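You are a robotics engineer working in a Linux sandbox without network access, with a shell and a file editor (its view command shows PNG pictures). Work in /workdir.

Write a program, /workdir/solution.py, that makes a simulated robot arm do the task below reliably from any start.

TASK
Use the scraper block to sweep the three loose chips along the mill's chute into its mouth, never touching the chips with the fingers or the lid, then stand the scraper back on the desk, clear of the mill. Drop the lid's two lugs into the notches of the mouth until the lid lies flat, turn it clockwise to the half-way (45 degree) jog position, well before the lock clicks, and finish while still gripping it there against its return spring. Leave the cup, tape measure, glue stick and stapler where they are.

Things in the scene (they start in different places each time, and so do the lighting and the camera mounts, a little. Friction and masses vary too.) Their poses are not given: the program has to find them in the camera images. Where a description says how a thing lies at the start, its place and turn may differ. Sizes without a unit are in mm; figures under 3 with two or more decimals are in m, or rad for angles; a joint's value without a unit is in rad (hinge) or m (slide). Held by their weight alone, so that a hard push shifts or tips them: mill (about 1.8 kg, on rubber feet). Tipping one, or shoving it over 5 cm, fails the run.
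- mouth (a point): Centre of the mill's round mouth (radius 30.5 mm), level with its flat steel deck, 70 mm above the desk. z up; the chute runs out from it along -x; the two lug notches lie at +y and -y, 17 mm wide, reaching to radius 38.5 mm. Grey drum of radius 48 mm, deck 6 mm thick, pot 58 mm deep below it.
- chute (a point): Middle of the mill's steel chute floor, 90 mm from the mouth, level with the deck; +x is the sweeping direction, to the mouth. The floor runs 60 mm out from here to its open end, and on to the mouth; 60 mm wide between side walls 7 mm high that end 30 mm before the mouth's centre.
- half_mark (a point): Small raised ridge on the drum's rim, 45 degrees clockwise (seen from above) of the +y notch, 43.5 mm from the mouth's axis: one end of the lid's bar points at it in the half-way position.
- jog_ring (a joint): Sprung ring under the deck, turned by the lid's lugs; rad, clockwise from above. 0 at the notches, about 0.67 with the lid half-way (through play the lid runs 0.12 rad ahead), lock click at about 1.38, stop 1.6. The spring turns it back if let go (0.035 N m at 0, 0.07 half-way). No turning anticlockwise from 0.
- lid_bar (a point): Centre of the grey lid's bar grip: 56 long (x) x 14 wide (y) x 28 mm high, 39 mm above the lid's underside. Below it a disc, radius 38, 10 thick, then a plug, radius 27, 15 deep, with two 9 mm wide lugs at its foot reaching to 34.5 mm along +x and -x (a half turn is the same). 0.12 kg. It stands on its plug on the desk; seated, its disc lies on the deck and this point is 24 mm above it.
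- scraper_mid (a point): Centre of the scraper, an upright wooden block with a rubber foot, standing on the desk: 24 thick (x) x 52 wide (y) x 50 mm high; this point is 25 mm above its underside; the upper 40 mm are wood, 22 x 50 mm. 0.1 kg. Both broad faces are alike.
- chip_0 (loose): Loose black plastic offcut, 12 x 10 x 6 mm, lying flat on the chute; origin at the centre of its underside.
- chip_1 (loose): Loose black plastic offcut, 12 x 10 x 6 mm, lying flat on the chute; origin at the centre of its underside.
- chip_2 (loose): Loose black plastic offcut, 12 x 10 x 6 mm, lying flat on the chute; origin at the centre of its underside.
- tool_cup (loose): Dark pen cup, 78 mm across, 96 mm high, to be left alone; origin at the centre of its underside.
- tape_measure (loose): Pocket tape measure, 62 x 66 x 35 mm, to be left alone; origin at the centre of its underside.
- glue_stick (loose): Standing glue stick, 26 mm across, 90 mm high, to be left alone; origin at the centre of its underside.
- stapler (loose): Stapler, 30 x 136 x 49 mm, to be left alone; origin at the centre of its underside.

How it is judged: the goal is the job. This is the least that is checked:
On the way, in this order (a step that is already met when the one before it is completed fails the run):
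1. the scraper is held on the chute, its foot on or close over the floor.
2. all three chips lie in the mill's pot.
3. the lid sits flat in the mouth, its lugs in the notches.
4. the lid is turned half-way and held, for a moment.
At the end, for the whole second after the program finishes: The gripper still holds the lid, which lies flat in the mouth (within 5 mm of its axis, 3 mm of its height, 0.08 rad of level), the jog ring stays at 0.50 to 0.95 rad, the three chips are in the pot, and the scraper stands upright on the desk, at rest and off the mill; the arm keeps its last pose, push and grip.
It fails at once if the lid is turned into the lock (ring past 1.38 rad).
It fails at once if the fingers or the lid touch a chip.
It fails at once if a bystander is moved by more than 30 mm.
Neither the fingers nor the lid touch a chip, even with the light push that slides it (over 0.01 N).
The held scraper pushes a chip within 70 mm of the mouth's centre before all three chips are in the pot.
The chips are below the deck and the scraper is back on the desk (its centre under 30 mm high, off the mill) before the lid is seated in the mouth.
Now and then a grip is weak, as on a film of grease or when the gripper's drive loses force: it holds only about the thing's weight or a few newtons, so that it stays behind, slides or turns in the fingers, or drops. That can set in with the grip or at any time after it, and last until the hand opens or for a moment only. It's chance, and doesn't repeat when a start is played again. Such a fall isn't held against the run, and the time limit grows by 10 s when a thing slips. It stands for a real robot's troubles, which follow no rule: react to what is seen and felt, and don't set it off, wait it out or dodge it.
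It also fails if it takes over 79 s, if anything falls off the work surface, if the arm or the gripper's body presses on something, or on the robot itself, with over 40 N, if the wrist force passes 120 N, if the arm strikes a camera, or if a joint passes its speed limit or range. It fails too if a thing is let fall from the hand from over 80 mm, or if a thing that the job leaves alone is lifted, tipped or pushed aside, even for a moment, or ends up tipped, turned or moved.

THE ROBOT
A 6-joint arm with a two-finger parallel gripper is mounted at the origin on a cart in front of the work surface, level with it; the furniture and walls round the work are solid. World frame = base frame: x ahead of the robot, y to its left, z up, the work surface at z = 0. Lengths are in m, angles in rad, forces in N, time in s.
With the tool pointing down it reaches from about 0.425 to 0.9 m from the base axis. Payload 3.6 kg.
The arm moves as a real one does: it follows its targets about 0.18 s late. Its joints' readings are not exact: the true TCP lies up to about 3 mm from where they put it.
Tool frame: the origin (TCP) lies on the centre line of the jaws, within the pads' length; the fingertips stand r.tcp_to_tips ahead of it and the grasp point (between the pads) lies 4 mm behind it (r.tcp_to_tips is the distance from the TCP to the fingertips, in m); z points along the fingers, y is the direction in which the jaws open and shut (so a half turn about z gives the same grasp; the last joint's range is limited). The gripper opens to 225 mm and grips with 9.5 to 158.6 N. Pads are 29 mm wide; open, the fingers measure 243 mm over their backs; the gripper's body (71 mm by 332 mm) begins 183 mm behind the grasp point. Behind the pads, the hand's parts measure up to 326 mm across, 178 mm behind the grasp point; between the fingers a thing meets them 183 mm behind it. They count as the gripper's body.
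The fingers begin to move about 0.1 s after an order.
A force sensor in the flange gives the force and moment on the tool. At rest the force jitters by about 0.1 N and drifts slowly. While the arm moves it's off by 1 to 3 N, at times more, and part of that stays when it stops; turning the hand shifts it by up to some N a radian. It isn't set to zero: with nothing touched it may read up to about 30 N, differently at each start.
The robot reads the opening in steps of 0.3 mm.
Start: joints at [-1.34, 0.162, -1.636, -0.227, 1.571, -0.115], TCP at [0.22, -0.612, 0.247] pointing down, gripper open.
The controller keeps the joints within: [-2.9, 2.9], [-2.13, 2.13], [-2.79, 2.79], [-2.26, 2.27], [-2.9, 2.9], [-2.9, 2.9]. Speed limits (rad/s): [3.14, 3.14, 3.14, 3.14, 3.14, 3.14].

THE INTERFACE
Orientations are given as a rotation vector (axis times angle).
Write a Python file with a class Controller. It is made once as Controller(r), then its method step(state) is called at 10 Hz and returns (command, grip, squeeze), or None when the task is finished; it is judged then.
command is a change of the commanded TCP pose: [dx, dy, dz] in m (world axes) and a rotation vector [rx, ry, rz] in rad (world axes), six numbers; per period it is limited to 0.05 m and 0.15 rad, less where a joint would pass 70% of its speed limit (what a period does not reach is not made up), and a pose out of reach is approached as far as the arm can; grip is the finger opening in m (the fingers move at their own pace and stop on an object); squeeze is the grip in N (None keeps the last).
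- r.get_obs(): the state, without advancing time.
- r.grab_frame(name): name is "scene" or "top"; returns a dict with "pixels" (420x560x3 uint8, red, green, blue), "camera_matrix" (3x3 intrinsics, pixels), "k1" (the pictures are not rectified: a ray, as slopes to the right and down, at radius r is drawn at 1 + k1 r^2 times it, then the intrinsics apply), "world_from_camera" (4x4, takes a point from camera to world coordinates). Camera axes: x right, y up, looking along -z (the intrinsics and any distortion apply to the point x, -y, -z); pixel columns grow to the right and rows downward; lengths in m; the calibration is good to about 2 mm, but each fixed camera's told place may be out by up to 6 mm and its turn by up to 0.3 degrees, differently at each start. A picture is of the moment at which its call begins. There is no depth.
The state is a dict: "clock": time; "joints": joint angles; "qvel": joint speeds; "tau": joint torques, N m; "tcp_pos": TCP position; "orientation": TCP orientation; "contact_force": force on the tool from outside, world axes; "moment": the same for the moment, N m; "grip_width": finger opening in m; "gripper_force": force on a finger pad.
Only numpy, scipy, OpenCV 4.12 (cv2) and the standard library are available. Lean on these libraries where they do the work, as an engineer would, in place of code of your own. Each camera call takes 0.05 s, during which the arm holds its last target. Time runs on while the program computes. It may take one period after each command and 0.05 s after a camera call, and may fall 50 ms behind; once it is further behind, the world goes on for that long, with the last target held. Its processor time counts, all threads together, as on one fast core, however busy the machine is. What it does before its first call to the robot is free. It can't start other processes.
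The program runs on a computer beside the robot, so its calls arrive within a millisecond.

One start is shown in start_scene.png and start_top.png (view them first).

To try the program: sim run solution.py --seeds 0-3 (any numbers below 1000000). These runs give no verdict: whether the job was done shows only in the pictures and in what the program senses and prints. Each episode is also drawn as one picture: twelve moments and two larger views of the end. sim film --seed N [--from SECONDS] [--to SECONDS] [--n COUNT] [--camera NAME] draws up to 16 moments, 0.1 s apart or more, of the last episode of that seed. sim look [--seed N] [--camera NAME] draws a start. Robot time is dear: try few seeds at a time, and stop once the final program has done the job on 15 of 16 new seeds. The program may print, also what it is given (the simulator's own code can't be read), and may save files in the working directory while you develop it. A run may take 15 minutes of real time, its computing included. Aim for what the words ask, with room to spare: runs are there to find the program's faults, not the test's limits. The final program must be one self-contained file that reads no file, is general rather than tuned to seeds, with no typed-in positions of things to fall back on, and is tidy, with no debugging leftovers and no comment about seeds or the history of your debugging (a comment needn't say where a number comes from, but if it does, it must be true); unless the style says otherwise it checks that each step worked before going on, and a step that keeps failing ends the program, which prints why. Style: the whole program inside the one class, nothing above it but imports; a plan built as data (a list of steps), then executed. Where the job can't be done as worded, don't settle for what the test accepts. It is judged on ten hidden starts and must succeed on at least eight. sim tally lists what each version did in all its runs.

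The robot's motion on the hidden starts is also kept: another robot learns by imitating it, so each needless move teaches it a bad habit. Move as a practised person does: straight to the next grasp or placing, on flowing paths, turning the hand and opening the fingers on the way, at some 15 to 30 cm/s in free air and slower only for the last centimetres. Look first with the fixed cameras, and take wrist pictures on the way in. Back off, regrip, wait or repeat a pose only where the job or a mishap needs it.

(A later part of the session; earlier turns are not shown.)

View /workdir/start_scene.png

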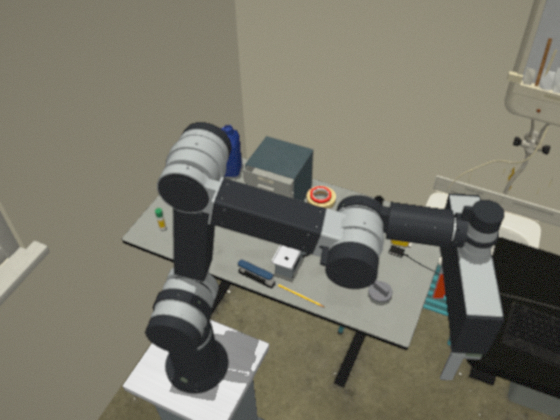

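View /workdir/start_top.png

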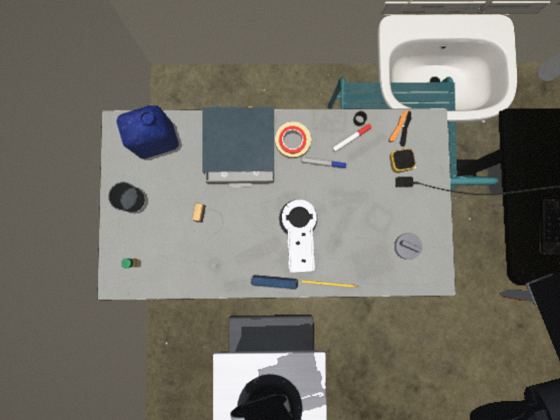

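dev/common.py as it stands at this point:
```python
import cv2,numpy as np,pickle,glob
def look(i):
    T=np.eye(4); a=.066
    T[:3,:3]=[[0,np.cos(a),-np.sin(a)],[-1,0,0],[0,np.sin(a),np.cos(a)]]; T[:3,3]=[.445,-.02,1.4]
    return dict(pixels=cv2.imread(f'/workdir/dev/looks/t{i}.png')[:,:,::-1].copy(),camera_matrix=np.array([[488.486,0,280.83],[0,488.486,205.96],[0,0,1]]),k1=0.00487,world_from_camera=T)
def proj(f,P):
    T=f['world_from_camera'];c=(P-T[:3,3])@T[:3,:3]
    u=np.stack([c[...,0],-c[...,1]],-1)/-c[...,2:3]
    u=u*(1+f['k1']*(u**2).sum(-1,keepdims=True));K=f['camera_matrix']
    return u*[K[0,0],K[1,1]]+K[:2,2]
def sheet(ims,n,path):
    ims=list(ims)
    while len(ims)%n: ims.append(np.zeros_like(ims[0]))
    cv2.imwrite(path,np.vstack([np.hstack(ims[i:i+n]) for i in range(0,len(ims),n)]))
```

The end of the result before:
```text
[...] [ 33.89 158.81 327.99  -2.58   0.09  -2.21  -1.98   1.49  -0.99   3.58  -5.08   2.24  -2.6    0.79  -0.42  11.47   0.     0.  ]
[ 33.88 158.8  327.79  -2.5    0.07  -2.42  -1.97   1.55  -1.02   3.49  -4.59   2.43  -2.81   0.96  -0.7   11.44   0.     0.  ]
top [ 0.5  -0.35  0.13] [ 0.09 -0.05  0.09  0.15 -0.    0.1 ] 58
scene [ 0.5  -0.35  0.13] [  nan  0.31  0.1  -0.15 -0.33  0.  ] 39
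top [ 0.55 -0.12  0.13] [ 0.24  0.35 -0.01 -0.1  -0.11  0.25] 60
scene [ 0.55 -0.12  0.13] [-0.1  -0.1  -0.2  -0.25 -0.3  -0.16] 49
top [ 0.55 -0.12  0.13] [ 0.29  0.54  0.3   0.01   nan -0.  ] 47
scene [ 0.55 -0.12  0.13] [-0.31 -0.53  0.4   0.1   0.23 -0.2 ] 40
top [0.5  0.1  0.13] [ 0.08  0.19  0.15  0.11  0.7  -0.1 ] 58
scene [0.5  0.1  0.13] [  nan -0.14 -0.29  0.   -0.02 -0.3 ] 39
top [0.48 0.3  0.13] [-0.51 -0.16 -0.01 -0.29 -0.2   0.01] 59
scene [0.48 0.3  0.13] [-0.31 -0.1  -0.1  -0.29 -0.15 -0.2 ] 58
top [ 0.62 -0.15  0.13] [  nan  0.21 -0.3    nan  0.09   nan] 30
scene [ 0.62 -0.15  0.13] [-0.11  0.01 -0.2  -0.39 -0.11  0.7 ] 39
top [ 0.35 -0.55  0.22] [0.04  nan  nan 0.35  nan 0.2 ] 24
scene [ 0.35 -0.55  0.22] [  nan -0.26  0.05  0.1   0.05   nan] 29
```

```bash
cd /workdir/dev; cat > vis.py <<'E'
import cv2
import numpy as np
from scipy.optimize import least_squares
from scipy.spatial.transform import Rotation


class Controller:
    # Sizes of the things (m).
    DECK = 0.070
    CHUTE_END = -0.150
    PLATE = (0.0339, 0.1588, 0.328)   # bright top of the gripper's body: half sizes, height over the TCP

    # ---------------------------------------------------------------- geometry

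    @staticmethod
    def place(pose, points):
        """World coordinates of points given in the frame pose = (x, y, yaw)."""
        c, s = np.cos(pose[2]), np.sin(pose[2])
        return np.asarray(points, float) @ [[c, s, 0], [-s, c, 0], [0, 0, 1]] + [pose[0], pose[1], 0]

    @staticmethod
    def nearest(yaw, wanted):
        """The yaw, give or take half turns, that is nearest to the wanted one."""
        return wanted + (yaw - wanted + np.pi / 2) % np.pi - np.pi / 2

    @staticmethod
    def arc(radius, z, angles):
        """Outline samples (point, outward normal) on a level circle."""
        n = np.c_[np.cos(angles), np.sin(angles), np.zeros(len(angles))]
        return np.c_[radius * n + [0, 0, z], n]

    @staticmethod
    def line(a, b, normal, count):
        """Outline samples (point, outward normal) on a straight edge."""
        return np.c_[np.linspace(a, b, count), np.tile(normal, (count, 1))]

    # ---------------------------------------------------------------- camera

    @staticmethod
    def project(frame, points, error=None):
        """Pixels of world points; error is the camera's shift and turn from its told pose."""
        turn, origin = frame["world_from_camera"][:3, :3], frame["world_from_camera"][:3, 3]
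        if error is not None:
            turn, origin = cv2.Rodrigues(error[3:6])[0] @ turn, origin + error[:3]
        c = (points - origin) @ turn
        ray = c[..., :2] * [1, -1] / -c[..., 2:]
        ray = ray * (1 + frame["k1"] * (ray ** 2).sum(-1, keepdims=True))
        return ray * np.diag(frame["camera_matrix"])[:2] + frame["camera_matrix"][:2, 2]

    @staticmethod
    def sample(image, pixels):
        return cv2.remap(image, pixels.astype(np.float32), None, cv2.INTER_CUBIC, borderMode=cv2.BORDER_REPLICATE)

    def plan_view(self, frame, pose, xs, ys, z):
        """World points and pixels of a level grid in the frame of pose."""
        points = self.place(pose, np.stack(np.meshgrid(xs, ys, [z], indexing="ij"), -1)[:, :, 0])
        return points, self.project(frame, points)

    def look(self):
        """A top picture with its grey level and its tints against the desk, which shadows hardly change."""
        frame = self.r.grab_frame("top")
        rgb = frame["pixels"].astype(np.float32)
        log = np.log(cv2.GaussianBlur(rgb, (0, 0), 0.7) + 5)
        _, desk = self.plan_view(frame, (0, 0, 0), np.arange(0.35, 0.65, 0.01), np.arange(-0.4, 0.4, 0.01), 0)
        white = np.median(self.sample(log - log[..., 1:2], desk), axis=(0, 1))
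        log -= white
        frame["grey"] = rgb.mean(2)
        frame["desk"] = np.percentile(self.sample(frame["grey"], desk), 70)
        frame["blue"] = log[..., 2] - 0.7 * log[..., 1] - 0.3 * log[..., 0]
        frame["red"] = log[..., 0] - log[..., 1]
        frame["wood"] = rgb[..., 0] * np.exp(-white[0]) - rgb[..., 2] * np.exp(-white[2])
        return frame

    def find_edges(self, frame, image, points, normals, reach, least, error=None):
        """Where the image falls most steeply along each normal: pixels, image normals, and which were found."""
        at = self.project(frame, points, error)
        out = self.project(frame, points + 0.001 * normals, error) - at
        out /= np.linalg.norm(out, axis=1, keepdims=True)
        offsets = np.arange(-reach - 0.5, reach + 0.55, 0.1)
        profile = self.sample(image, at[:, None] + offsets[:, None] * out[:, None])
        fall = profile[:, :-10] - profile[:, 10:]
        best = fall.argmax(1)
        found = (fall.max(1) > least) & (best > 0) & (best < fall.shape[1] - 1)
        return at + offsets[best + 5, None] * out, out, found

    def fit_outline(self, frame, image, outline, pose, least, reaches=(2.5, 1.5, 1.0)):
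        """Fit the pose of an outline to the image's edges; also gives the share of samples that agree."""
        pose = np.array(pose, float)
        for reach in reaches:
            edge, out, found = self.find_edges(frame, image, self.place(pose, outline[:, :3]),
                                               self.place((0, 0, pose[2]), outline[:, 3:]), reach, least)

            def misfit(p, start=pose):
                gap = ((self.project(frame, self.place(p, outline[:, :3])) - edge) * out).sum(1)
                return np.r_[gap[found], p - start]

            fit = least_squares(misfit, pose, loss="soft_l1", f_scale=0.3, x_scale=[1e-3, 1e-3, 0.03], max_nfev=8)
            pose = fit.x
        return pose, np.sum(np.abs(fit.fun[:-3]) < 0.6) / len(outline)

    @staticmethod
    def ring_mean(image, inner, outer, pitch):
        """Mean of a plan view over a ring round every point."""
        n = int(outer / pitch)
        radius = np.hypot(*np.mgrid[-n:n + 1, -n:n + 1]) * pitch
        kernel = ((radius >= inner) & (radius <= outer)).astype(np.float32)
        return cv2.filter2D(image.astype(np.float32), -1, kernel / kernel.sum())

    def workspace(self, frame, z):
        return self.plan_view(frame, (0, 0, 0), np.arange(0.25, 0.76, 0.003), np.arange(-0.56, 0.56, 0.003), z)

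    # ---------------------------------------------------------------- finding the things (in the camera's told pose)

    def mill_outline(self):
        z, angles = self.DECK, np.linspace(0.42, np.pi - 0.42, 22) - np.pi / 2
        mouth = self.arc(0.0305, z, np.r_[angles, angles + np.pi]) * [1, 1, 1, -1, -1, 1]
        parts = [mouth, self.arc(0.048, z, np.linspace(-2.2, 2.2, 24)),
                 self.line((self.CHUTE_END, -0.024, z), (self.CHUTE_END, 0.024, z), (-1, 0, 0), 8)]
        for s in (1, -1):
            parts += [self.line((-0.145, s * 0.033, z + 0.007), (-0.05, s * 0.033, z + 0.007), (0, s, 0), 20),
                      self.line((-0.004, s * 0.0385, z), (0.004, s * 0.0385, z), (0, -s, 0), 3)]
        return np.vstack(parts)

    def find_mill(self, frame):
        """The mill is a dark mouth in a light ring, with a light, bluish chute running out from it."""
        points, pixels = self.workspace(frame, self.DECK)
        grey, blue = self.sample(frame["grey"], pixels), self.sample(frame["blue"], pixels)
        level = np.log(np.maximum(grey, 30))
        steel = (blue > 0.005) & (blue < 0.2) & (grey > 0.5 * frame["desk"])
        score = self.ring_mean(steel, 0.034, 0.045, 0.003) * (
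            self.ring_mean(level, 0.034, 0.045, 0.003) - self.ring_mean(level, 0, 0.028, 0.003))
        x, y, _ = points.reshape(-1, 3)[score.argmax()]
        yaws = np.arange(-np.pi, np.pi, 0.02)
        along, across = np.arange(-0.145, -0.05, 0.006), [-0.026, 0.026, -0.041, 0.041]
        strips = np.vstack([self.plan_view(frame, (x, y, yaw), along, across, self.DECK)[1] for yaw in yaws])
        cue = np.clip(self.sample(frame["blue"], strips), -0.02, 0.05) / 0.05 + np.log(
            np.maximum(self.sample(frame["grey"], strips), 0.6 * frame["desk"]))
        yaw = yaws[(cue @ [1, 1, -1, -1]).reshape(len(yaws), -1).sum(1).argmax()]
        pose, share = self.fit_outline(frame, frame["grey"], self.mill_outline(), (x, y, yaw), 8)
        self.q = score.max(), share
        return pose if share > 0.5 else None

    def find_chips(self, frame, mill):
        """Points of the chute and deck, in the mill's frame, that are covered by something small and black."""
        xs, ys = np.arange(-0.152, 0.046, 0.001), np.arange(-0.045, 0.0451, 0.001)
        grey = self.sample(frame["grey"], self.plan_view(frame, mill, xs, ys, self.DECK + 0.003)[1])
        x, y = np.meshgrid(xs, ys, indexing="ij")
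        radius = np.hypot(x, y)
        floor = ((x < 0) & (x > -0.148) & (np.abs(y) < 0.029)) | (radius < 0.044)
        floor &= (radius > 0.0335) & ~((np.abs(x) < 0.0115) & (np.abs(y) < 0.0415))
        around = cv2.dilate(grey, np.ones((15, 15), np.uint8))
        dark = floor & (grey < 0.5 * around) & (grey < 0.3 * np.percentile(grey[floor], 70) + 0.7 * np.median(grey[radius < 0.025]))
        dark = cv2.morphologyEx(dark.astype(np.uint8), cv2.MORPH_OPEN, np.ones((4, 4), np.uint8)) > 0
        return np.c_[x[dark], y[dark]]

    def find_scraper(self, frame):
        """The scraper is the wood-coloured patch of its size that has the desk all round it."""
        points, pixels = self.workspace(frame, 0.05)
        blue, red = self.sample(frame["blue"], pixels), self.sample(frame["red"], pixels)
        wood = (blue < -0.22) & (blue > -0.85) & (red > 0.06) & (red < -0.9 * blue)
        wood = cv2.morphologyEx(wood.astype(np.uint8), cv2.MORPH_OPEN, np.ones((4, 4), np.uint8))
        count, labels = cv2.connectedComponents(wood)
        outline = np.vstack([edge for s in (1, -1) for edge in (
            self.line((s * 0.011, -0.021, 0.05), (s * 0.011, 0.021, 0.05), (s, 0, 0), 14),
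            self.line((-0.007, s * 0.025, 0.05), (0.007, s * 0.025, 0.05), (0, s, 0), 6))])
        fits = []
        for label in range(1, count):
            patch = points[labels == label][:, :2]
            if not 70 < len(patch) < 350:
                continue
            shine = self.sample(frame["wood"], pixels)[labels == label]
            patch = patch[shine > 0.45 * shine.max()]
            centre, size, angle = cv2.minAreaRect(patch.astype(np.float32))
            yaw = np.radians(angle) + (np.pi / 2 if size[0] > size[1] else 0)
            fits.append(self.fit_outline(frame, frame["wood"], outline, (*centre, yaw), 0.1 * shine.max()))
        pose, share = max(fits, key=lambda fit: fit[1], default=(None, 0))
        self.q = share, sorted(f[1] for f in fits)[:-1]
        return pose if share > 0.6 else None

    def find_lid(self, frame, mill):
        """The lid is a bluish grey disc on the desk; the long edges of its bar give its yaw."""
        points, pixels = self.workspace(frame, 0.025)
        grey, blue = self.sample(frame["grey"], pixels), self.sample(frame["blue"], pixels)
        lid = (blue > 0.018) & (blue < 0.2) & (grey > 0.2 * frame["desk"])
        body = np.zeros(frame["grey"].shape, np.float32)
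        for z in (0.02, self.DECK):
            for x, radius in ((0, 0.052), (-0.04, 0.037), (-0.08, 0.037), (-0.12, 0.037)):
                rim = self.place(mill, self.arc(radius, z, np.arange(0, 6.28, 0.3))[:, :3] + [x, 0, 0])
                cv2.fillConvexPoly(body, self.project(frame, rim).round().astype(np.int32), 1)
        lid &= self.sample(body, pixels) < 0.5
        score = self.ring_mean(lid, 0, 0.036, 0.003) - self.ring_mean(lid, 0.043, 0.052, 0.003)
        score[self.ring_mean(grey / self.ring_mean(grey, 0.045, 0.06, 0.003), 0, 0.036, 0.003) < 0.55] = 0
        x, y, _ = points.reshape(-1, 3)[score.argmax()]
        rim = self.arc(0.038, 0.022, np.linspace(0, 2 * np.pi, 72, endpoint=False))
        pose, share = self.fit_outline(frame, np.clip(frame["blue"], -0.02, 0.2), rim, (x, y, 0), 0.006)
        yaws, level = np.arange(0, np.pi, 0.02), np.log(frame["grey"] + 10)
        along, across = np.linspace(-0.024, 0.024, 17), np.arange(-0.011, 0.0111, 0.001)
        strips = np.vstack([self.plan_view(frame, (*pose[:2], yaw), along, across, 0.053)[1] for yaw in yaws])
        strips = self.sample(level, strips).reshape(len(yaws), len(along), -1)
        slope = strips[..., 2:] - strips[..., :-2]
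        slope = np.tanh(slope / 0.15).mean(1)
        bar = slope[:, 2:7].max(1) - slope[:, -7:-2].min(1)
        pose[2] = yaws[bar.argmax()]
        far = np.abs(self.nearest(yaws, pose[2]) - pose[2]) > 0.35
        self.q = score.max(), share, bar.max(), bar[far].max()
        return pose if score.max() > 0.6 and share > 0.4 else None
E
cat > t3.py <<'E'
from common import *
import time,sys,importlib
C=importlib.import_module(sys.argv[1]).Controller
np.set_printoptions(precision=3,suppress=True,linewidth=220)
c=C.__new__(C)
class R: pass
c.r=R(); A=[];B=[];D=[];rows=[]
def crop(f,pose,z,ol,half=.055,xs=None):
    xs=np.arange(-half,half,half/80) if xs is None else xs; ys=np.arange(half,-half,-(xs[1]-xs[0]))
    im=c.sample(f['pixels'][:,:,::-1].copy(),c.plan_view(f,pose,xs,ys,z)[1].transpose(1,0,2).copy())
    for p in ol: cv2.circle(im,(int(round((p[0]-xs[0])/(xs[1]-xs[0]))),int(round((half-p[1])/(xs[1]-xs[0])))),1,(0,0,255),-1)
    return im
for i in range(100,180):
    c.r.grab_frame=lambda n:look(i)
    t=time.process_time();f=c.look();m=c.find_mill(f);qm=getattr(c,'q',0);ch=c.find_chips(f,m);s=c.find_scraper(f);qs=getattr(c,'q',0);l=c.find_lid(f,m);ql=getattr(c,'q',0);t=time.process_time()-t
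    print(i,m,np.array(qm),len(ch),ch[:,0].min().round(3),abs(ch[:,1]).max().round(3),'S',s,qs,'L',l,np.array(ql),round(t,2))
    A.append(crop(f,m,.07,np.vstack([c.mill_outline()[:,:2],ch[::9]]),.055,np.arange(-.16,.06,.001)))
    if s is not None:B.append(crop(f,s,.05,[(a*.011,b*.025) for a in(1,-1) for b in(1,-1)]))
    if l is not None:D.append(crop(f,l,.053,[(a*.028,b*.007) for a in(1,-1) for b in(1,-1)]))
    if s is not None and l is not None: rows.append(np.r_[m,s,l])
sheet(A,8,'a.png');sheet(B,10,'b.png');sheet(D,10,'c.png');rows=np.array(rows);np.save('rows',rows);print(rows.min(0),rows.max(0))
E
OMP_NUM_THREADS=1 python3 t3.py vis | sed 's/np.float64//g'
```

```text
100 [ 0.552 -0.166 -0.244] [1.262 0.697] 145 -0.122 0.011 S [ 0.499 -0.271 -0.059] ((1.0), []) L [0.379 0.335 1.28 ] [1.    1.    1.544 0.101] 0.44
101 [ 0.59  -0.096  0.041] [1.945 0.598] 122 -0.108 0.015 S [0.359 0.25  1.009] ((0.95), [(0.15)]) L [ 0.495 -0.266  0.3  ] [1.    1.    1.436 0.222] 0.44
102 [ 0.59  -0.264 -0.005] [1.618 0.721] 177 -0.114 0.007 S [ 0.576 -0.408  2.254] ((1.0), [(0.1), (0.1), (0.1), (0.125), (0.325)]) L [0.383 0.327 0.56 ] [1.    1.    1.233 0.323] 0.55
103 [ 0.516 -0.15   0.11 ] [1.872 0.738] 127 -0.1 0.013 S None ((0.3), [(0.15), (0.15), (0.225)]) L [ 0.512 -0.377  2.04 ] [1.    1.    1.339 0.141] 0.48
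104 [ 0.566 -0.12  -0.128] [1.953 0.607] 137 -0.095 0.015 S [0.52  0.113 2.456] ((0.925), [(0.1), (0.1), (0.125)]) L [ 0.512 -0.359  1.28 ] [1.    0.833 1.271 0.13 ] 0.48
105 [ 0.613 -0.182  0.145] [1.93 0.68] 128 -0.096 0.018 S [ 0.474 -0.486  2.708] ((1.0), []) L [0.399 0.13  1.9  ] [1.    1.    1.452 0.195] 0.41
106 [ 0.566 -0.071  0.106] [1.885 0.689] 230 -0.12 0.019 S [ 0.448 -0.269  1.458] ((1.0), [(0.25)]) L [0.523 0.154 1.88 ] [1.    0.917 1.603 0.299] 0.43
107 [ 0.537 -0.263 -0.001] [1.923 0.811] 172 -0.117 0.014 S [0.362 0.288 1.892] ((1.0), []) L [ 0.419 -0.398  2.8  ] [1.    0.986 1.216 0.263] 0.4
108 [ 0.557 -0.105 -0.231] [1.928 0.795] 154 -0.126 0.01 S None (0, []) L [0.552 0.238 0.76 ] [1.    0.986 1.384 0.254] 0.39
109 [ 0.485 -0.242 -0.106] [1.968 0.689] 127 -0.13 0.02 S [ 0.52  -0.334  1.945] ((1.0), [(0.4), (0.4), (0.525)]) L [0.363 0.219 0.22 ] [1.    0.903 1.481 0.177] 0.48
110 [ 0.565 -0.098 -0.028] [1.89 0.68] 175 -0.116 0.008 S [0.522 0.272 1.21 ] ((1.0), [(0.25)]) L [ 0.467 -0.362  0.28 ] [1.    0.861 1.679 0.338] 0.44
111 [ 0.53  -0.231  0.268] [1.903 0.631] 175 -0.103 0.008 S [0.407 0.074 1.439] ((1.0), [(0.2), (0.4), (0.4)]) L [ 0.387 -0.504  2.98 ] [1.    0.944 1.097 0.407] 0.47
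112 [ 0.55  -0.161  0.148] [1.894 0.73 ] 177 -0.124 0.01 S [0.384 0.145 2.824] ((0.975), []) L [ 0.536 -0.312  1.56 ] [1.    1.    1.352 0.099] 0.39
113 [ 0.544 -0.113  0.043] [1.675 0.656] 125 -0.102 0.012 S [ 0.519 -0.373  1.541] ((0.975), []) L [0.43  0.245 0.64 ] [1.    1.    1.392 0.162] 0.41
114 [ 0.553 -0.261  0.102] [1.868 0.713] 165 -0.098 0.016 S [ 0.476 -0.392  2.051] ((1.0), []) L [0.509 0.146 1.98 ] [1.    1.    1.525 0.134] 0.41
115 [ 0.589 -0.198 -0.03 ] [1.94 0.73] 148 -0.101 0.011 S [0.483 0.18  0.787] ((1.0), []) L [ 0.406 -0.315  1.02 ] [1.    1.    1.446 0.133] 0.41
116 [ 0.504 -0.207 -0.09 ] [1.162 0.828] 203 -0.132 0.008 S [0.413 0.315 2.526] ((1.0), []) L [ 0.457 -0.413  0.08 ] [0.968 0.972 1.224 0.287] 0.42
117 [ 0.541 -0.236 -0.154] [1.632 0.77 ] 220 -0.103 0.02 S [ 0.403 -0.443  1.427] ((0.9), [(0.075)]) L [0.379 0.326 1.26 ] [1.    0.819 1.085 0.158] 0.44
118 [ 0.553 -0.186 -0.18 ] [1.876 0.598] 163 -0.127 0.015 S [0.377 0.259 2.632] ((1.0), []) L [ 0.392 -0.289  1.22 ] [1.    1.    1.573 0.129] 0.4
Traceback (most recent call last):
  File "/workdir/dev/t3.py", line 15, in <module>
    t=time.process_time();f=c.look();m=c.find_mill(f);qm=getattr(c,'q',0);ch=c.find_chips(f,m);s=c.find_scraper(f);qs=getattr(c,'q',0);l=c.find_lid(f,m);ql=getattr(c,'q',0);t=time.process_time()-t
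                                                                             ~~~~~~~~~~~~^^^^^
  File "/workdir/dev/vis.py", line 146, in find_chips
    grey = self.sample(frame["grey"], self.plan_view(frame, mill, xs, ys, self.DECK + 0.003)[1])
                                      ~~~~~~~~~~~~~~^^^^^^^^^^^^^^^^^^^^^^^^^^^^^^^^^^^^^^^^
  File "/workdir/dev/vis.py", line 56, in plan_view
    points = self.place(pose, np.stack(np.meshgrid(xs, ys, [z], indexing="ij"), -1)[:, :, 0])
  File "/workdir/dev/vis.py", line 18, in place
    c, s = np.cos(pose[2]), np.sin(pose[2])
                  ~~~~^^^
TypeError: 'NoneType' object is not subscriptable
```

```bash
cd /workdir/dev; sed -i 's/return pose if share > 0.5 else None/return pose if share > 0.3 else None/' vis.py; OMP_NUM_THREADS=1 python3 t3.py vis | sed 's/np.float64//g' | tail -n +20
cat > t4.py <<'E'
from common import *
from vis import Controller as C
c=C.__new__(C)
class R: pass
c.r=R();A=[];W=[]
xs=np.arange(-.17,.07,.00025);ys=np.arange(.06,-.06,-.00025)
for i in range(100,180):
    c.r.grab_frame=lambda n:look(i)
    f=c.look();m=c.find_mill(f)
    A.append(c.sample(f['grey'],c.plan_view(f,m,xs,ys,.07)[1]).T)
    if i in(103,108,125,128,130,139):W.append(cv2.resize(f['pixels'][170:310,110:470,::-1],None,fx=2,fy=2))
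M=np.median(A,0);cv2.imwrite('m.png',M)
p=M[:,(xs>-.14)&(xs<-.06)].mean(1);print([(round(y*1000,1),int(v)) for y,v in zip(ys[::4],p[::4]) if .024<abs(y)<.042])
p=M[abs(ys)<.01].mean(0);print([(round(y*1000,1),int(v)) for y,v in zip(xs[::4],p[::4]) if -.157<y<-.143 or .025<abs(y)<.036 or .043<y<.055])
E
python3 t4.py| sed 's/np.float64//g'
```

View /workdir/dev/m.png

View /workdir/dev/a.png

View /workdir/dev/c.png

```text
119 [ 0.6   -0.152 -0.024] [2.004 0.5  ] 101 -0.096 0.015 S [ 0.422 -0.295  0.327] ((1.0), [(0.225), (0.675)]) L [0.438 0.185 1.   ] [1.    1.    1.271 0.133] 0.44
120 [ 0.58  -0.162  0.223] [1.832 0.721] 102 -0.117 0.008 S [0.403 0.172 0.268] ((1.0), []) L [ 0.455 -0.403  1.22 ] [1.    1.    1.353 0.217] 0.4
121 [ 0.544 -0.07  -0.176] [1.489 0.574] 166 -0.096 0.017 S [0.528 0.368 1.9  ] ((1.0), [(0.15)]) L [ 0.358 -0.337  2.84 ] [1.    0.972 1.232 0.159] 0.43
122 [ 0.561 -0.195 -0.175] [1.335 0.926] 165 -0.119 0.016 S [0.5   0.252 1.552] ((1.0), [(0.2), (0.25)]) L [ 0.371 -0.372  2.8  ] [1.   1.   1.36 0.17] 0.46
123 [ 0.563 -0.085 -0.259] [1.875 0.762] 190 -0.131 0.006 S [ 0.384 -0.281  1.591] ((0.625), []) L [0.562 0.274 2.08 ] [1.    1.    1.556 0.335] 0.41
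124 [ 0.508 -0.182  0.057] [1.939 0.664] 105 -0.122 0.014 S [0.52  0.159 0.771] ((1.0), []) L [ 0.476 -0.361  1.32 ] [1.    0.986 1.323 0.182] 0.39
125 [ 0.536 -0.279 -0.214] [1.351 0.852] 180 -0.13 0.013 S [ 0.49  -0.386  0.11 ] ((1.0), []) L [0.554 0.244 0.22 ] [1.    1.    1.258 0.254] 0.4
126 [ 0.552 -0.084  0.18 ] [1.882 0.762] 165 -0.121 0.008 S [ 0.365 -0.261  2.418] ((0.975), []) L [0.547 0.236 0.18 ] [1.    1.    1.221 0.392] 0.39
127 [ 0.547 -0.173  0.245] [1.708 0.852] 163 -0.098 0.016 S [ 0.476 -0.453  1.055] ((1.0), [(0.15), (0.15), (0.2), (0.25)]) L [0.461 0.227 0.7  ] [1.    1.    1.28  0.179] 0.5
128 [ 0.566 -0.247  0.129] [1.863 0.615] 147 -0.12 0.014 S [ 0.53  -0.474  2.405] ((0.975), []) L [0.476 0.12  0.78 ] [1.    0.986 1.467 0.194] 0.4
129 [ 0.528 -0.154  0.038] [1.915 0.828] 176 -0.133 0.018 S [ 0.41  -0.345  2.228] ((1.0), [(0.325)]) L [0.477 0.256 0.22 ] [1.    1.    1.612 0.181] 0.43
130 [ 0.608 -0.103  0.017] [1.963 0.779] 139 -0.114 0.014 S [ 0.582 -0.332  2.292] ((1.0), []) L [0.531 0.133 2.84 ] [1.    0.986 1.884 0.144] 0.4
131 [ 0.586 -0.13   0.008] [1.897 0.631] 161 -0.133 0.008 S [0.518 0.107 1.41 ] ((0.975), []) L [ 0.396 -0.345  0.28 ] [0.998 1.    1.329 0.215] 0.41
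132 [ 0.567 -0.189 -0.312] [1.846 0.689] 170 -0.103 0.014 S None (0, []) L [ 0.504 -0.313  0.32 ] [1.    0.958 1.093 0.316] 0.38
133 [ 0.534 -0.199  0.139] [1.846 0.746] 227 -0.128 0.014 S None (0, []) L [ 0.542 -0.314  1.24 ] [1.    0.986 1.205 0.203] 0.39
134 [ 0.507 -0.222  0.177] [1.898 0.631] 141 -0.11 0.008 S [0.452 0.182 2.454] ((0.925), []) L [ 0.392 -0.471  0.04 ] [1.    0.931 1.229 0.415] 0.4
135 [ 0.535 -0.238 -0.108] [1.82  0.582] 175 -0.094 0.015 S [0.398 0.24  3.138] ((0.95), []) L [ 0.5  -0.46  1.76] [1.    0.944 0.95  0.235] 0.41
136 [ 0.571 -0.112 -0.105] [1.783 0.639] 116 -0.093 0.013 S [ 0.511 -0.434  1.191] ((1.0), []) L [0.487 0.151 2.34 ] [1.    1.    1.384 0.108] 0.4
137 [ 0.589 -0.173 -0.228] [1.91  0.754] 151 -0.096 0.018 S [0.483 0.125 1.969] ((1.0), []) L [ 0.558 -0.416  0.02 ] [1.    1.    1.343 0.346] 0.39
138 [ 0.553 -0.146  0.282] [1.288 0.754] 182 -0.094 0.012 S [0.525 0.189 0.226] ((1.0), []) L [ 0.365 -0.44   0.7  ] [1.    1.    1.253 0.175] 0.4
139 [ 0.548 -0.253  0.093] [1.845 0.607] 134 -0.115 0.009 S [ 0.528 -0.415  0.836] ((0.975), []) L [0.419 0.133 2.34 ] [1.    1.    1.387 0.068] 0.4
140 [ 0.574 -0.182  0.205] [1.931 0.779] 173 -0.117 0.016 S [0.382 0.285 2.877] ((0.725), []) L [ 0.485 -0.329  2.26 ] [1.    0.972 1.421 0.297] 0.4
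141 [ 0.529 -0.157  0.173] [1.905 0.73 ] 182 -0.11 0.012 S [ 0.411 -0.278  1.426] ((1.0), [(0.075), (0.1), (0.25)]) L [0.42  0.194 1.46 ] [1.    0.958 1.291 0.35 ] 0.48
142 [ 0.571 -0.151  0.27 ] [1.485 0.836] 162 -0.106 0.013 S [ 0.407 -0.424  0.295] ((1.0), []) L [0.383 0.272 2.48 ] [1.    1.    1.381 0.171] 0.38
143 [ 0.567 -0.194  0.152] [1.497 0.672] 176 -0.117 0.014 S [ 0.508 -0.401  2.815] ((0.85), [(0.1), (0.15), (0.15), (0.275)]) L [0.53  0.232 2.72 ] [1.    0.931 1.284 0.172] 0.47
144 [ 0.534 -0.114 -0.138] [1.386 0.738] 155 -0.121 0.017 S [ 0.45  -0.423  2.501] ((1.0), []) L [0.447 0.33  2.98 ] [1.    1.    1.269 0.317] 0.39
145 [ 0.604 -0.118 -0.025] [1.924 0.557] 154 -0.099 0.016 S [ 0.503 -0.428  0.48 ] ((0.9), []) L [0.509 0.331 2.46 ] [1.    1.    1.27  0.213] 0.4
146 [ 0.505 -0.278  0.017] [1.887 0.664] 191 -0.114 0.01 S [ 0.454 -0.394  3.009] ((0.975), []) L [0.516 0.248 0.74 ] [1.    0.917 1.651 0.399] 0.29
147 [ 0.592 -0.243  0.247] [1.92 0.68] 136 -0.104 0.014 S [0.466 0.109 2.989] ((1.0), []) L [ 0.485 -0.366  0.22 ] [0.974 1.    1.265 0.266] 0.32
148 [ 0.565 -0.083 -0.146] [1.958 0.574] 112 -0.103 0.012 S [0.431 0.275 1.74 ] ((0.925), []) L [ 0.399 -0.44   3.04 ] [1.    0.875 1.26  0.284] 0.35
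149 [ 0.544 -0.037  0.079] [1.964 0.664] 134 -0.113 0.017 S [ 0.43  -0.371  2.58 ] ((1.0), []) L [0.534 0.34  0.84 ] [1.    1.    1.359 0.167] 0.35
150 [ 0.55  -0.191  0.121] [1.915 0.754] 152 -0.106 0.018 S [0.505 0.19  1.976] ((1.0), [(0.15)]) L [ 0.433 -0.357  1.56 ] [1.    1.    1.437 0.064] 0.37
151 [ 0.583 -0.293  0.121] [1.468 0.697] 212 -0.097 0.005 S None ((0.5), [(0.075), (0.15), (0.4)]) L [ 0.442 -0.425  2.36 ] [1.    1.    1.088 0.209] 0.42
152 [ 0.611 -0.277  0.167] [1.835 0.697] 149 -0.117 0.017 S [0.37  0.231 2.247] ((1.0), []) L [ 0.475 -0.411  2.9  ] [0.989 1.    1.361 0.218] 0.34
153 [ 0.52  -0.185  0.236] [1.632 0.795] 182 -0.109 0.015 S [0.441 0.195 1.046] ((0.725), [(0.15), (0.275), (0.425)]) L [ 0.428 -0.351  1.96 ] [1.    0.917 1.15  0.484] 0.32
154 [ 0.515 -0.068  0.129] [1.992 0.566] 139 -0.116 0.013 S [ 0.533 -0.328  1.086] ((0.85), [(0.125)]) L [0.502 0.18  2.78 ] [1.    0.944 1.61  0.208] 0.29
155 [ 0.526 -0.256 -0.023] [1.851 0.754] 163 -0.133 0.011 S None ((0.5), []) L [0.482 0.274 0.86 ] [1.    1.    1.59  0.146] 0.28
156 [ 0.517 -0.143 -0.257] [1.882 0.648] 172 -0.109 0.016 S [0.488 0.082 1.114] ((1.0), [(0.175)]) L [ 0.369 -0.304  1.7  ] [1.    1.    1.079 0.154] 0.3
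157 [ 0.558 -0.101  0.24 ] [0.508 0.656] 159 -0.118 0.017 S [ 0.373 -0.325  0.318] ((0.975), [(0.225)]) L [0.497 0.201 2.98 ] [1.    0.972 1.343 0.35 ] 0.3
158 [ 0.537 -0.118  0.118] [1.309 0.689] 172 -0.113 0.01 S [0.417 0.343 1.198] ((1.0), [(0.35), (0.425)]) L [ 0.515 -0.404  2.54 ] [1.    1.    1.265 0.233] 0.31
159 [ 0.586 -0.195  0.105] [1.909 0.656] 127 -0.096 0.014 S [ 0.553 -0.368  0.558] ((1.0), []) L [0.524 0.272 1.12 ] [1.    1.    1.139 0.102] 0.27
160 [ 0.545 -0.202  0.206] [1.473 0.836] 181 -0.124 0.011 S [ 0.553 -0.317  0.541] ((1.0), [(0.2), (0.225), (0.375)]) L [0.459 0.129 2.48 ] [1.    1.    1.707 0.145] 0.33
161 [ 0.553 -0.049 -0.11 ] [1.955 0.713] 140 -0.106 0.015 S [ 0.43  -0.281  1.626] ((1.0), [(0.1), (0.25)]) L [0.515 0.299 1.18 ] [1.    1.    1.51  0.186] 0.32
162 [ 0.581 -0.233  0.177] [1.897 0.648] 183 -0.1 0.015 S [ 0.431 -0.458  0.99 ] ((0.8), [(0.1), (0.125), (0.175), (0.175), (0.2), (0.25)]) L [0.437 0.156 3.1  ] [1.    1.    1.229 0.125] 0.39
163 [ 0.597 -0.104  0.19 ] [1.927 0.639] 181 -0.116 0.013 S [0.343 0.277 2.897] ((1.0), [(0.525)]) L [ 0.426 -0.346  3.12 ] [1.    0.986 1.285 0.152] 0.29
164 [0.49  0.005 0.19 ] [1.932 0.631] 155 -0.098 0.009 S [ 0.45  -0.417  0.653] ((0.725), [(0.65)]) L [0.394 0.259 1.52 ] [1.    1.    1.293 0.415] 0.33
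165 [ 0.535 -0.183 -0.158] [1.277 0.631] 148 -0.098 0.012 S [0.426 0.308 0.271] ((1.0), [(0.175), (0.225), (0.25)]) L [ 0.503 -0.301  2.64 ] [1.    1.    1.283 0.084] 0.39
166 [ 0.578 -0.167  0.178] [1.957 0.721] 160 -0.127 0.015 S [ 0.42  -0.35   2.149] ((1.0), [(0.15), (0.175), (0.275), (0.325)]) L [0.492 0.322 2.98 ] [0.995 0.958 1.192 0.377] 0.37
167 [ 0.571 -0.174 -0.318] [1.901 0.631] 144 -0.133 0.015 S [ 0.525 -0.306  0.47 ] ((1.0), []) L [0.481 0.152 3.04 ] [1.    0.986 1.284 0.222] 0.34
168 [ 0.593 -0.158  0.162] [1.9  0.77] 198 -0.126 0.014 S [ 0.546 -0.279  2.047] ((1.0), []) L [0.391 0.373 0.56 ] [1.    0.986 1.833 0.317] 0.32
169 [ 0.547 -0.198  0.099] [1.622 0.754] 151 -0.113 0.015 S [0.542 0.272 1.162] ((1.0), []) L [ 0.521 -0.314  0.94 ] [1.    1.    1.427 0.127] 0.28
170 [ 0.567 -0.106  0.136] [1.895 0.779] 143 -0.102 0.017 S [ 0.405 -0.366  0.238] ((1.0), [(0.275)]) L [0.411 0.19  1.62 ] [1.    0.986 1.332 0.171] 0.3
171 [ 0.536 -0.098  0.241] [1.391 0.82 ] 192 -0.1 0.009 S [0.416 0.196 0.799] ((1.0), []) L [ 0.556 -0.324  0.76 ] [0.913 0.833 1.266 0.314] 0.29
172 [ 0.558 -0.004 -0.061] [1.925 0.697] 155 -0.12 0.016 S [0.481 0.326 0.064] ((0.95), []) L [ 0.453 -0.27   1.28 ] [1.    1.    1.334 0.17 ] 0.28
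173 [ 0.577 -0.127  0.007] [1.27  0.525] 110 -0.112 0.015 S [0.339 0.359 1.565] ((1.0), [(0.125)]) L [ 0.542 -0.278  2.98 ] [0.993 0.986 1.021 0.144] 0.29
174 [ 0.553 -0.144 -0.056] [1.543 0.803] 208 -0.095 0.018 S [0.473 0.154 0.911] ((1.0), [(0.2), (0.375)]) L [ 0.522 -0.303  0.76 ] [1.    1.    1.806 0.265] 0.31
175 [ 0.568 -0.19   0.041] [1.949 0.844] 165 -0.121 0.011 S [0.487 0.07  0.595] ((1.0), [(0.475)]) L [ 0.476 -0.337  0.5  ] [1.    0.972 1.262 0.175] 0.29
176 [ 0.526 -0.032  0.135] [1.906 0.549] 117 -0.097 0.009 S [ 0.356 -0.327  0.639] ((1.0), []) L [0.526 0.155 2.32 ] [1.    0.986 1.541 0.093] 0.28
177 [ 0.535 -0.128  0.09 ] [1.897 0.664] 130 -0.096 0.014 S [ 0.414 -0.328  0.883] ((1.0), [(0.1), (0.375)]) L [0.563 0.228 0.82 ] [1.    0.986 1.233 0.186] 0.3
178 [ 0.53  -0.131  0.171] [1.924 0.77 ] 137 -0.098 0.017 S [0.449 0.204 1.976] ((1.0), []) L [ 0.412 -0.374  1.86 ] [0.998 1.    1.316 0.168] 0.28
179 [ 0.608 -0.195 -0.198] [1.947 0.705] 128 -0.095 0.018 S [0.512 0.177 3.093] ((0.875), [(0.125), (0.325)]) L [ 0.417 -0.25   0.78 ] [1.    0.986 1.307 0.127] 0.31
[ 0.485 -0.279 -0.318  0.339 -0.486 -0.059  0.358 -0.504  0.02 ] [0.613 0.005 0.282 0.582 0.368 3.138 0.563 0.373 3.12 ]
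[((42.0), 142), ((41.0), 136), ((40.0), 127), ((39.0), 115), ((38.0), 108), ((37.0), 107), ((36.0), 117), ((35.0), 138), ((34.0), 167), ((33.0), 197), ((32.0), 218), ((31.0), 226), ((30.0), 228), ((29.0), 230), ((28.0), 232), ((27.0), 234), ((26.0), 236), ((25.0), 237), ((-24.0), 239), ((-25.0), 240), ((-26.0), 238), ((-27.0), 232), ((-28.0), 223), ((-29.0), 216), ((-30.0), 214), ((-31.0), 219), ((-32.0), 221), ((-33.0), 215), ((-34.0), 204), ((-35.0), 187), ((-36.0), 172), ((-37.0), 160), ((-38.0), 152), ((-39.0), 150), ((-40.0), 151), ((-41.0), 152)]
[((-156.0), 149), ((-155.0), 148), ((-154.0), 147), ((-153.0), 147), ((-152.0), 151), ((-151.0), 158), ((-150.0), 176), ((-149.0), 200), ((-148.0), 221), ((-147.0), 233), ((-146.0), 239), ((-145.0), 241), ((-144.0), 240), ((-36.0), 241), ((-35.0), 243), ((-34.0), 244), ((-33.0), 242), ((-32.0), 235), ((-31.0), 217), ((-30.0), 185), ((-29.0), 143), ((-28.0), 97), ((-27.0), 60), ((-26.0), 37), ((25.0), 34), ((26.0), 53), ((27.0), 85), ((28.0), 126), ((29.0), 168), ((30.0), 204), ((31.0), 227), ((32.0), 239), ((33.0), 243), ((34.0), 243), ((35.0), 242), ((43.0), 240), ((44.0), 238), ((45.0), 232), ((46.0), 220), ((47.0), 203), ((48.0), 184), ((49.0), 166), ((50.0), 156), ((51.0), 153), ((52.0), 153), ((53.0), 155), ((54.0), 157)]
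[ WARN:0@25.931] global loadsave.cpp:1063 imwrite_ Unsupported depth image for selected encoder is fallbacked to CV_8U.
```

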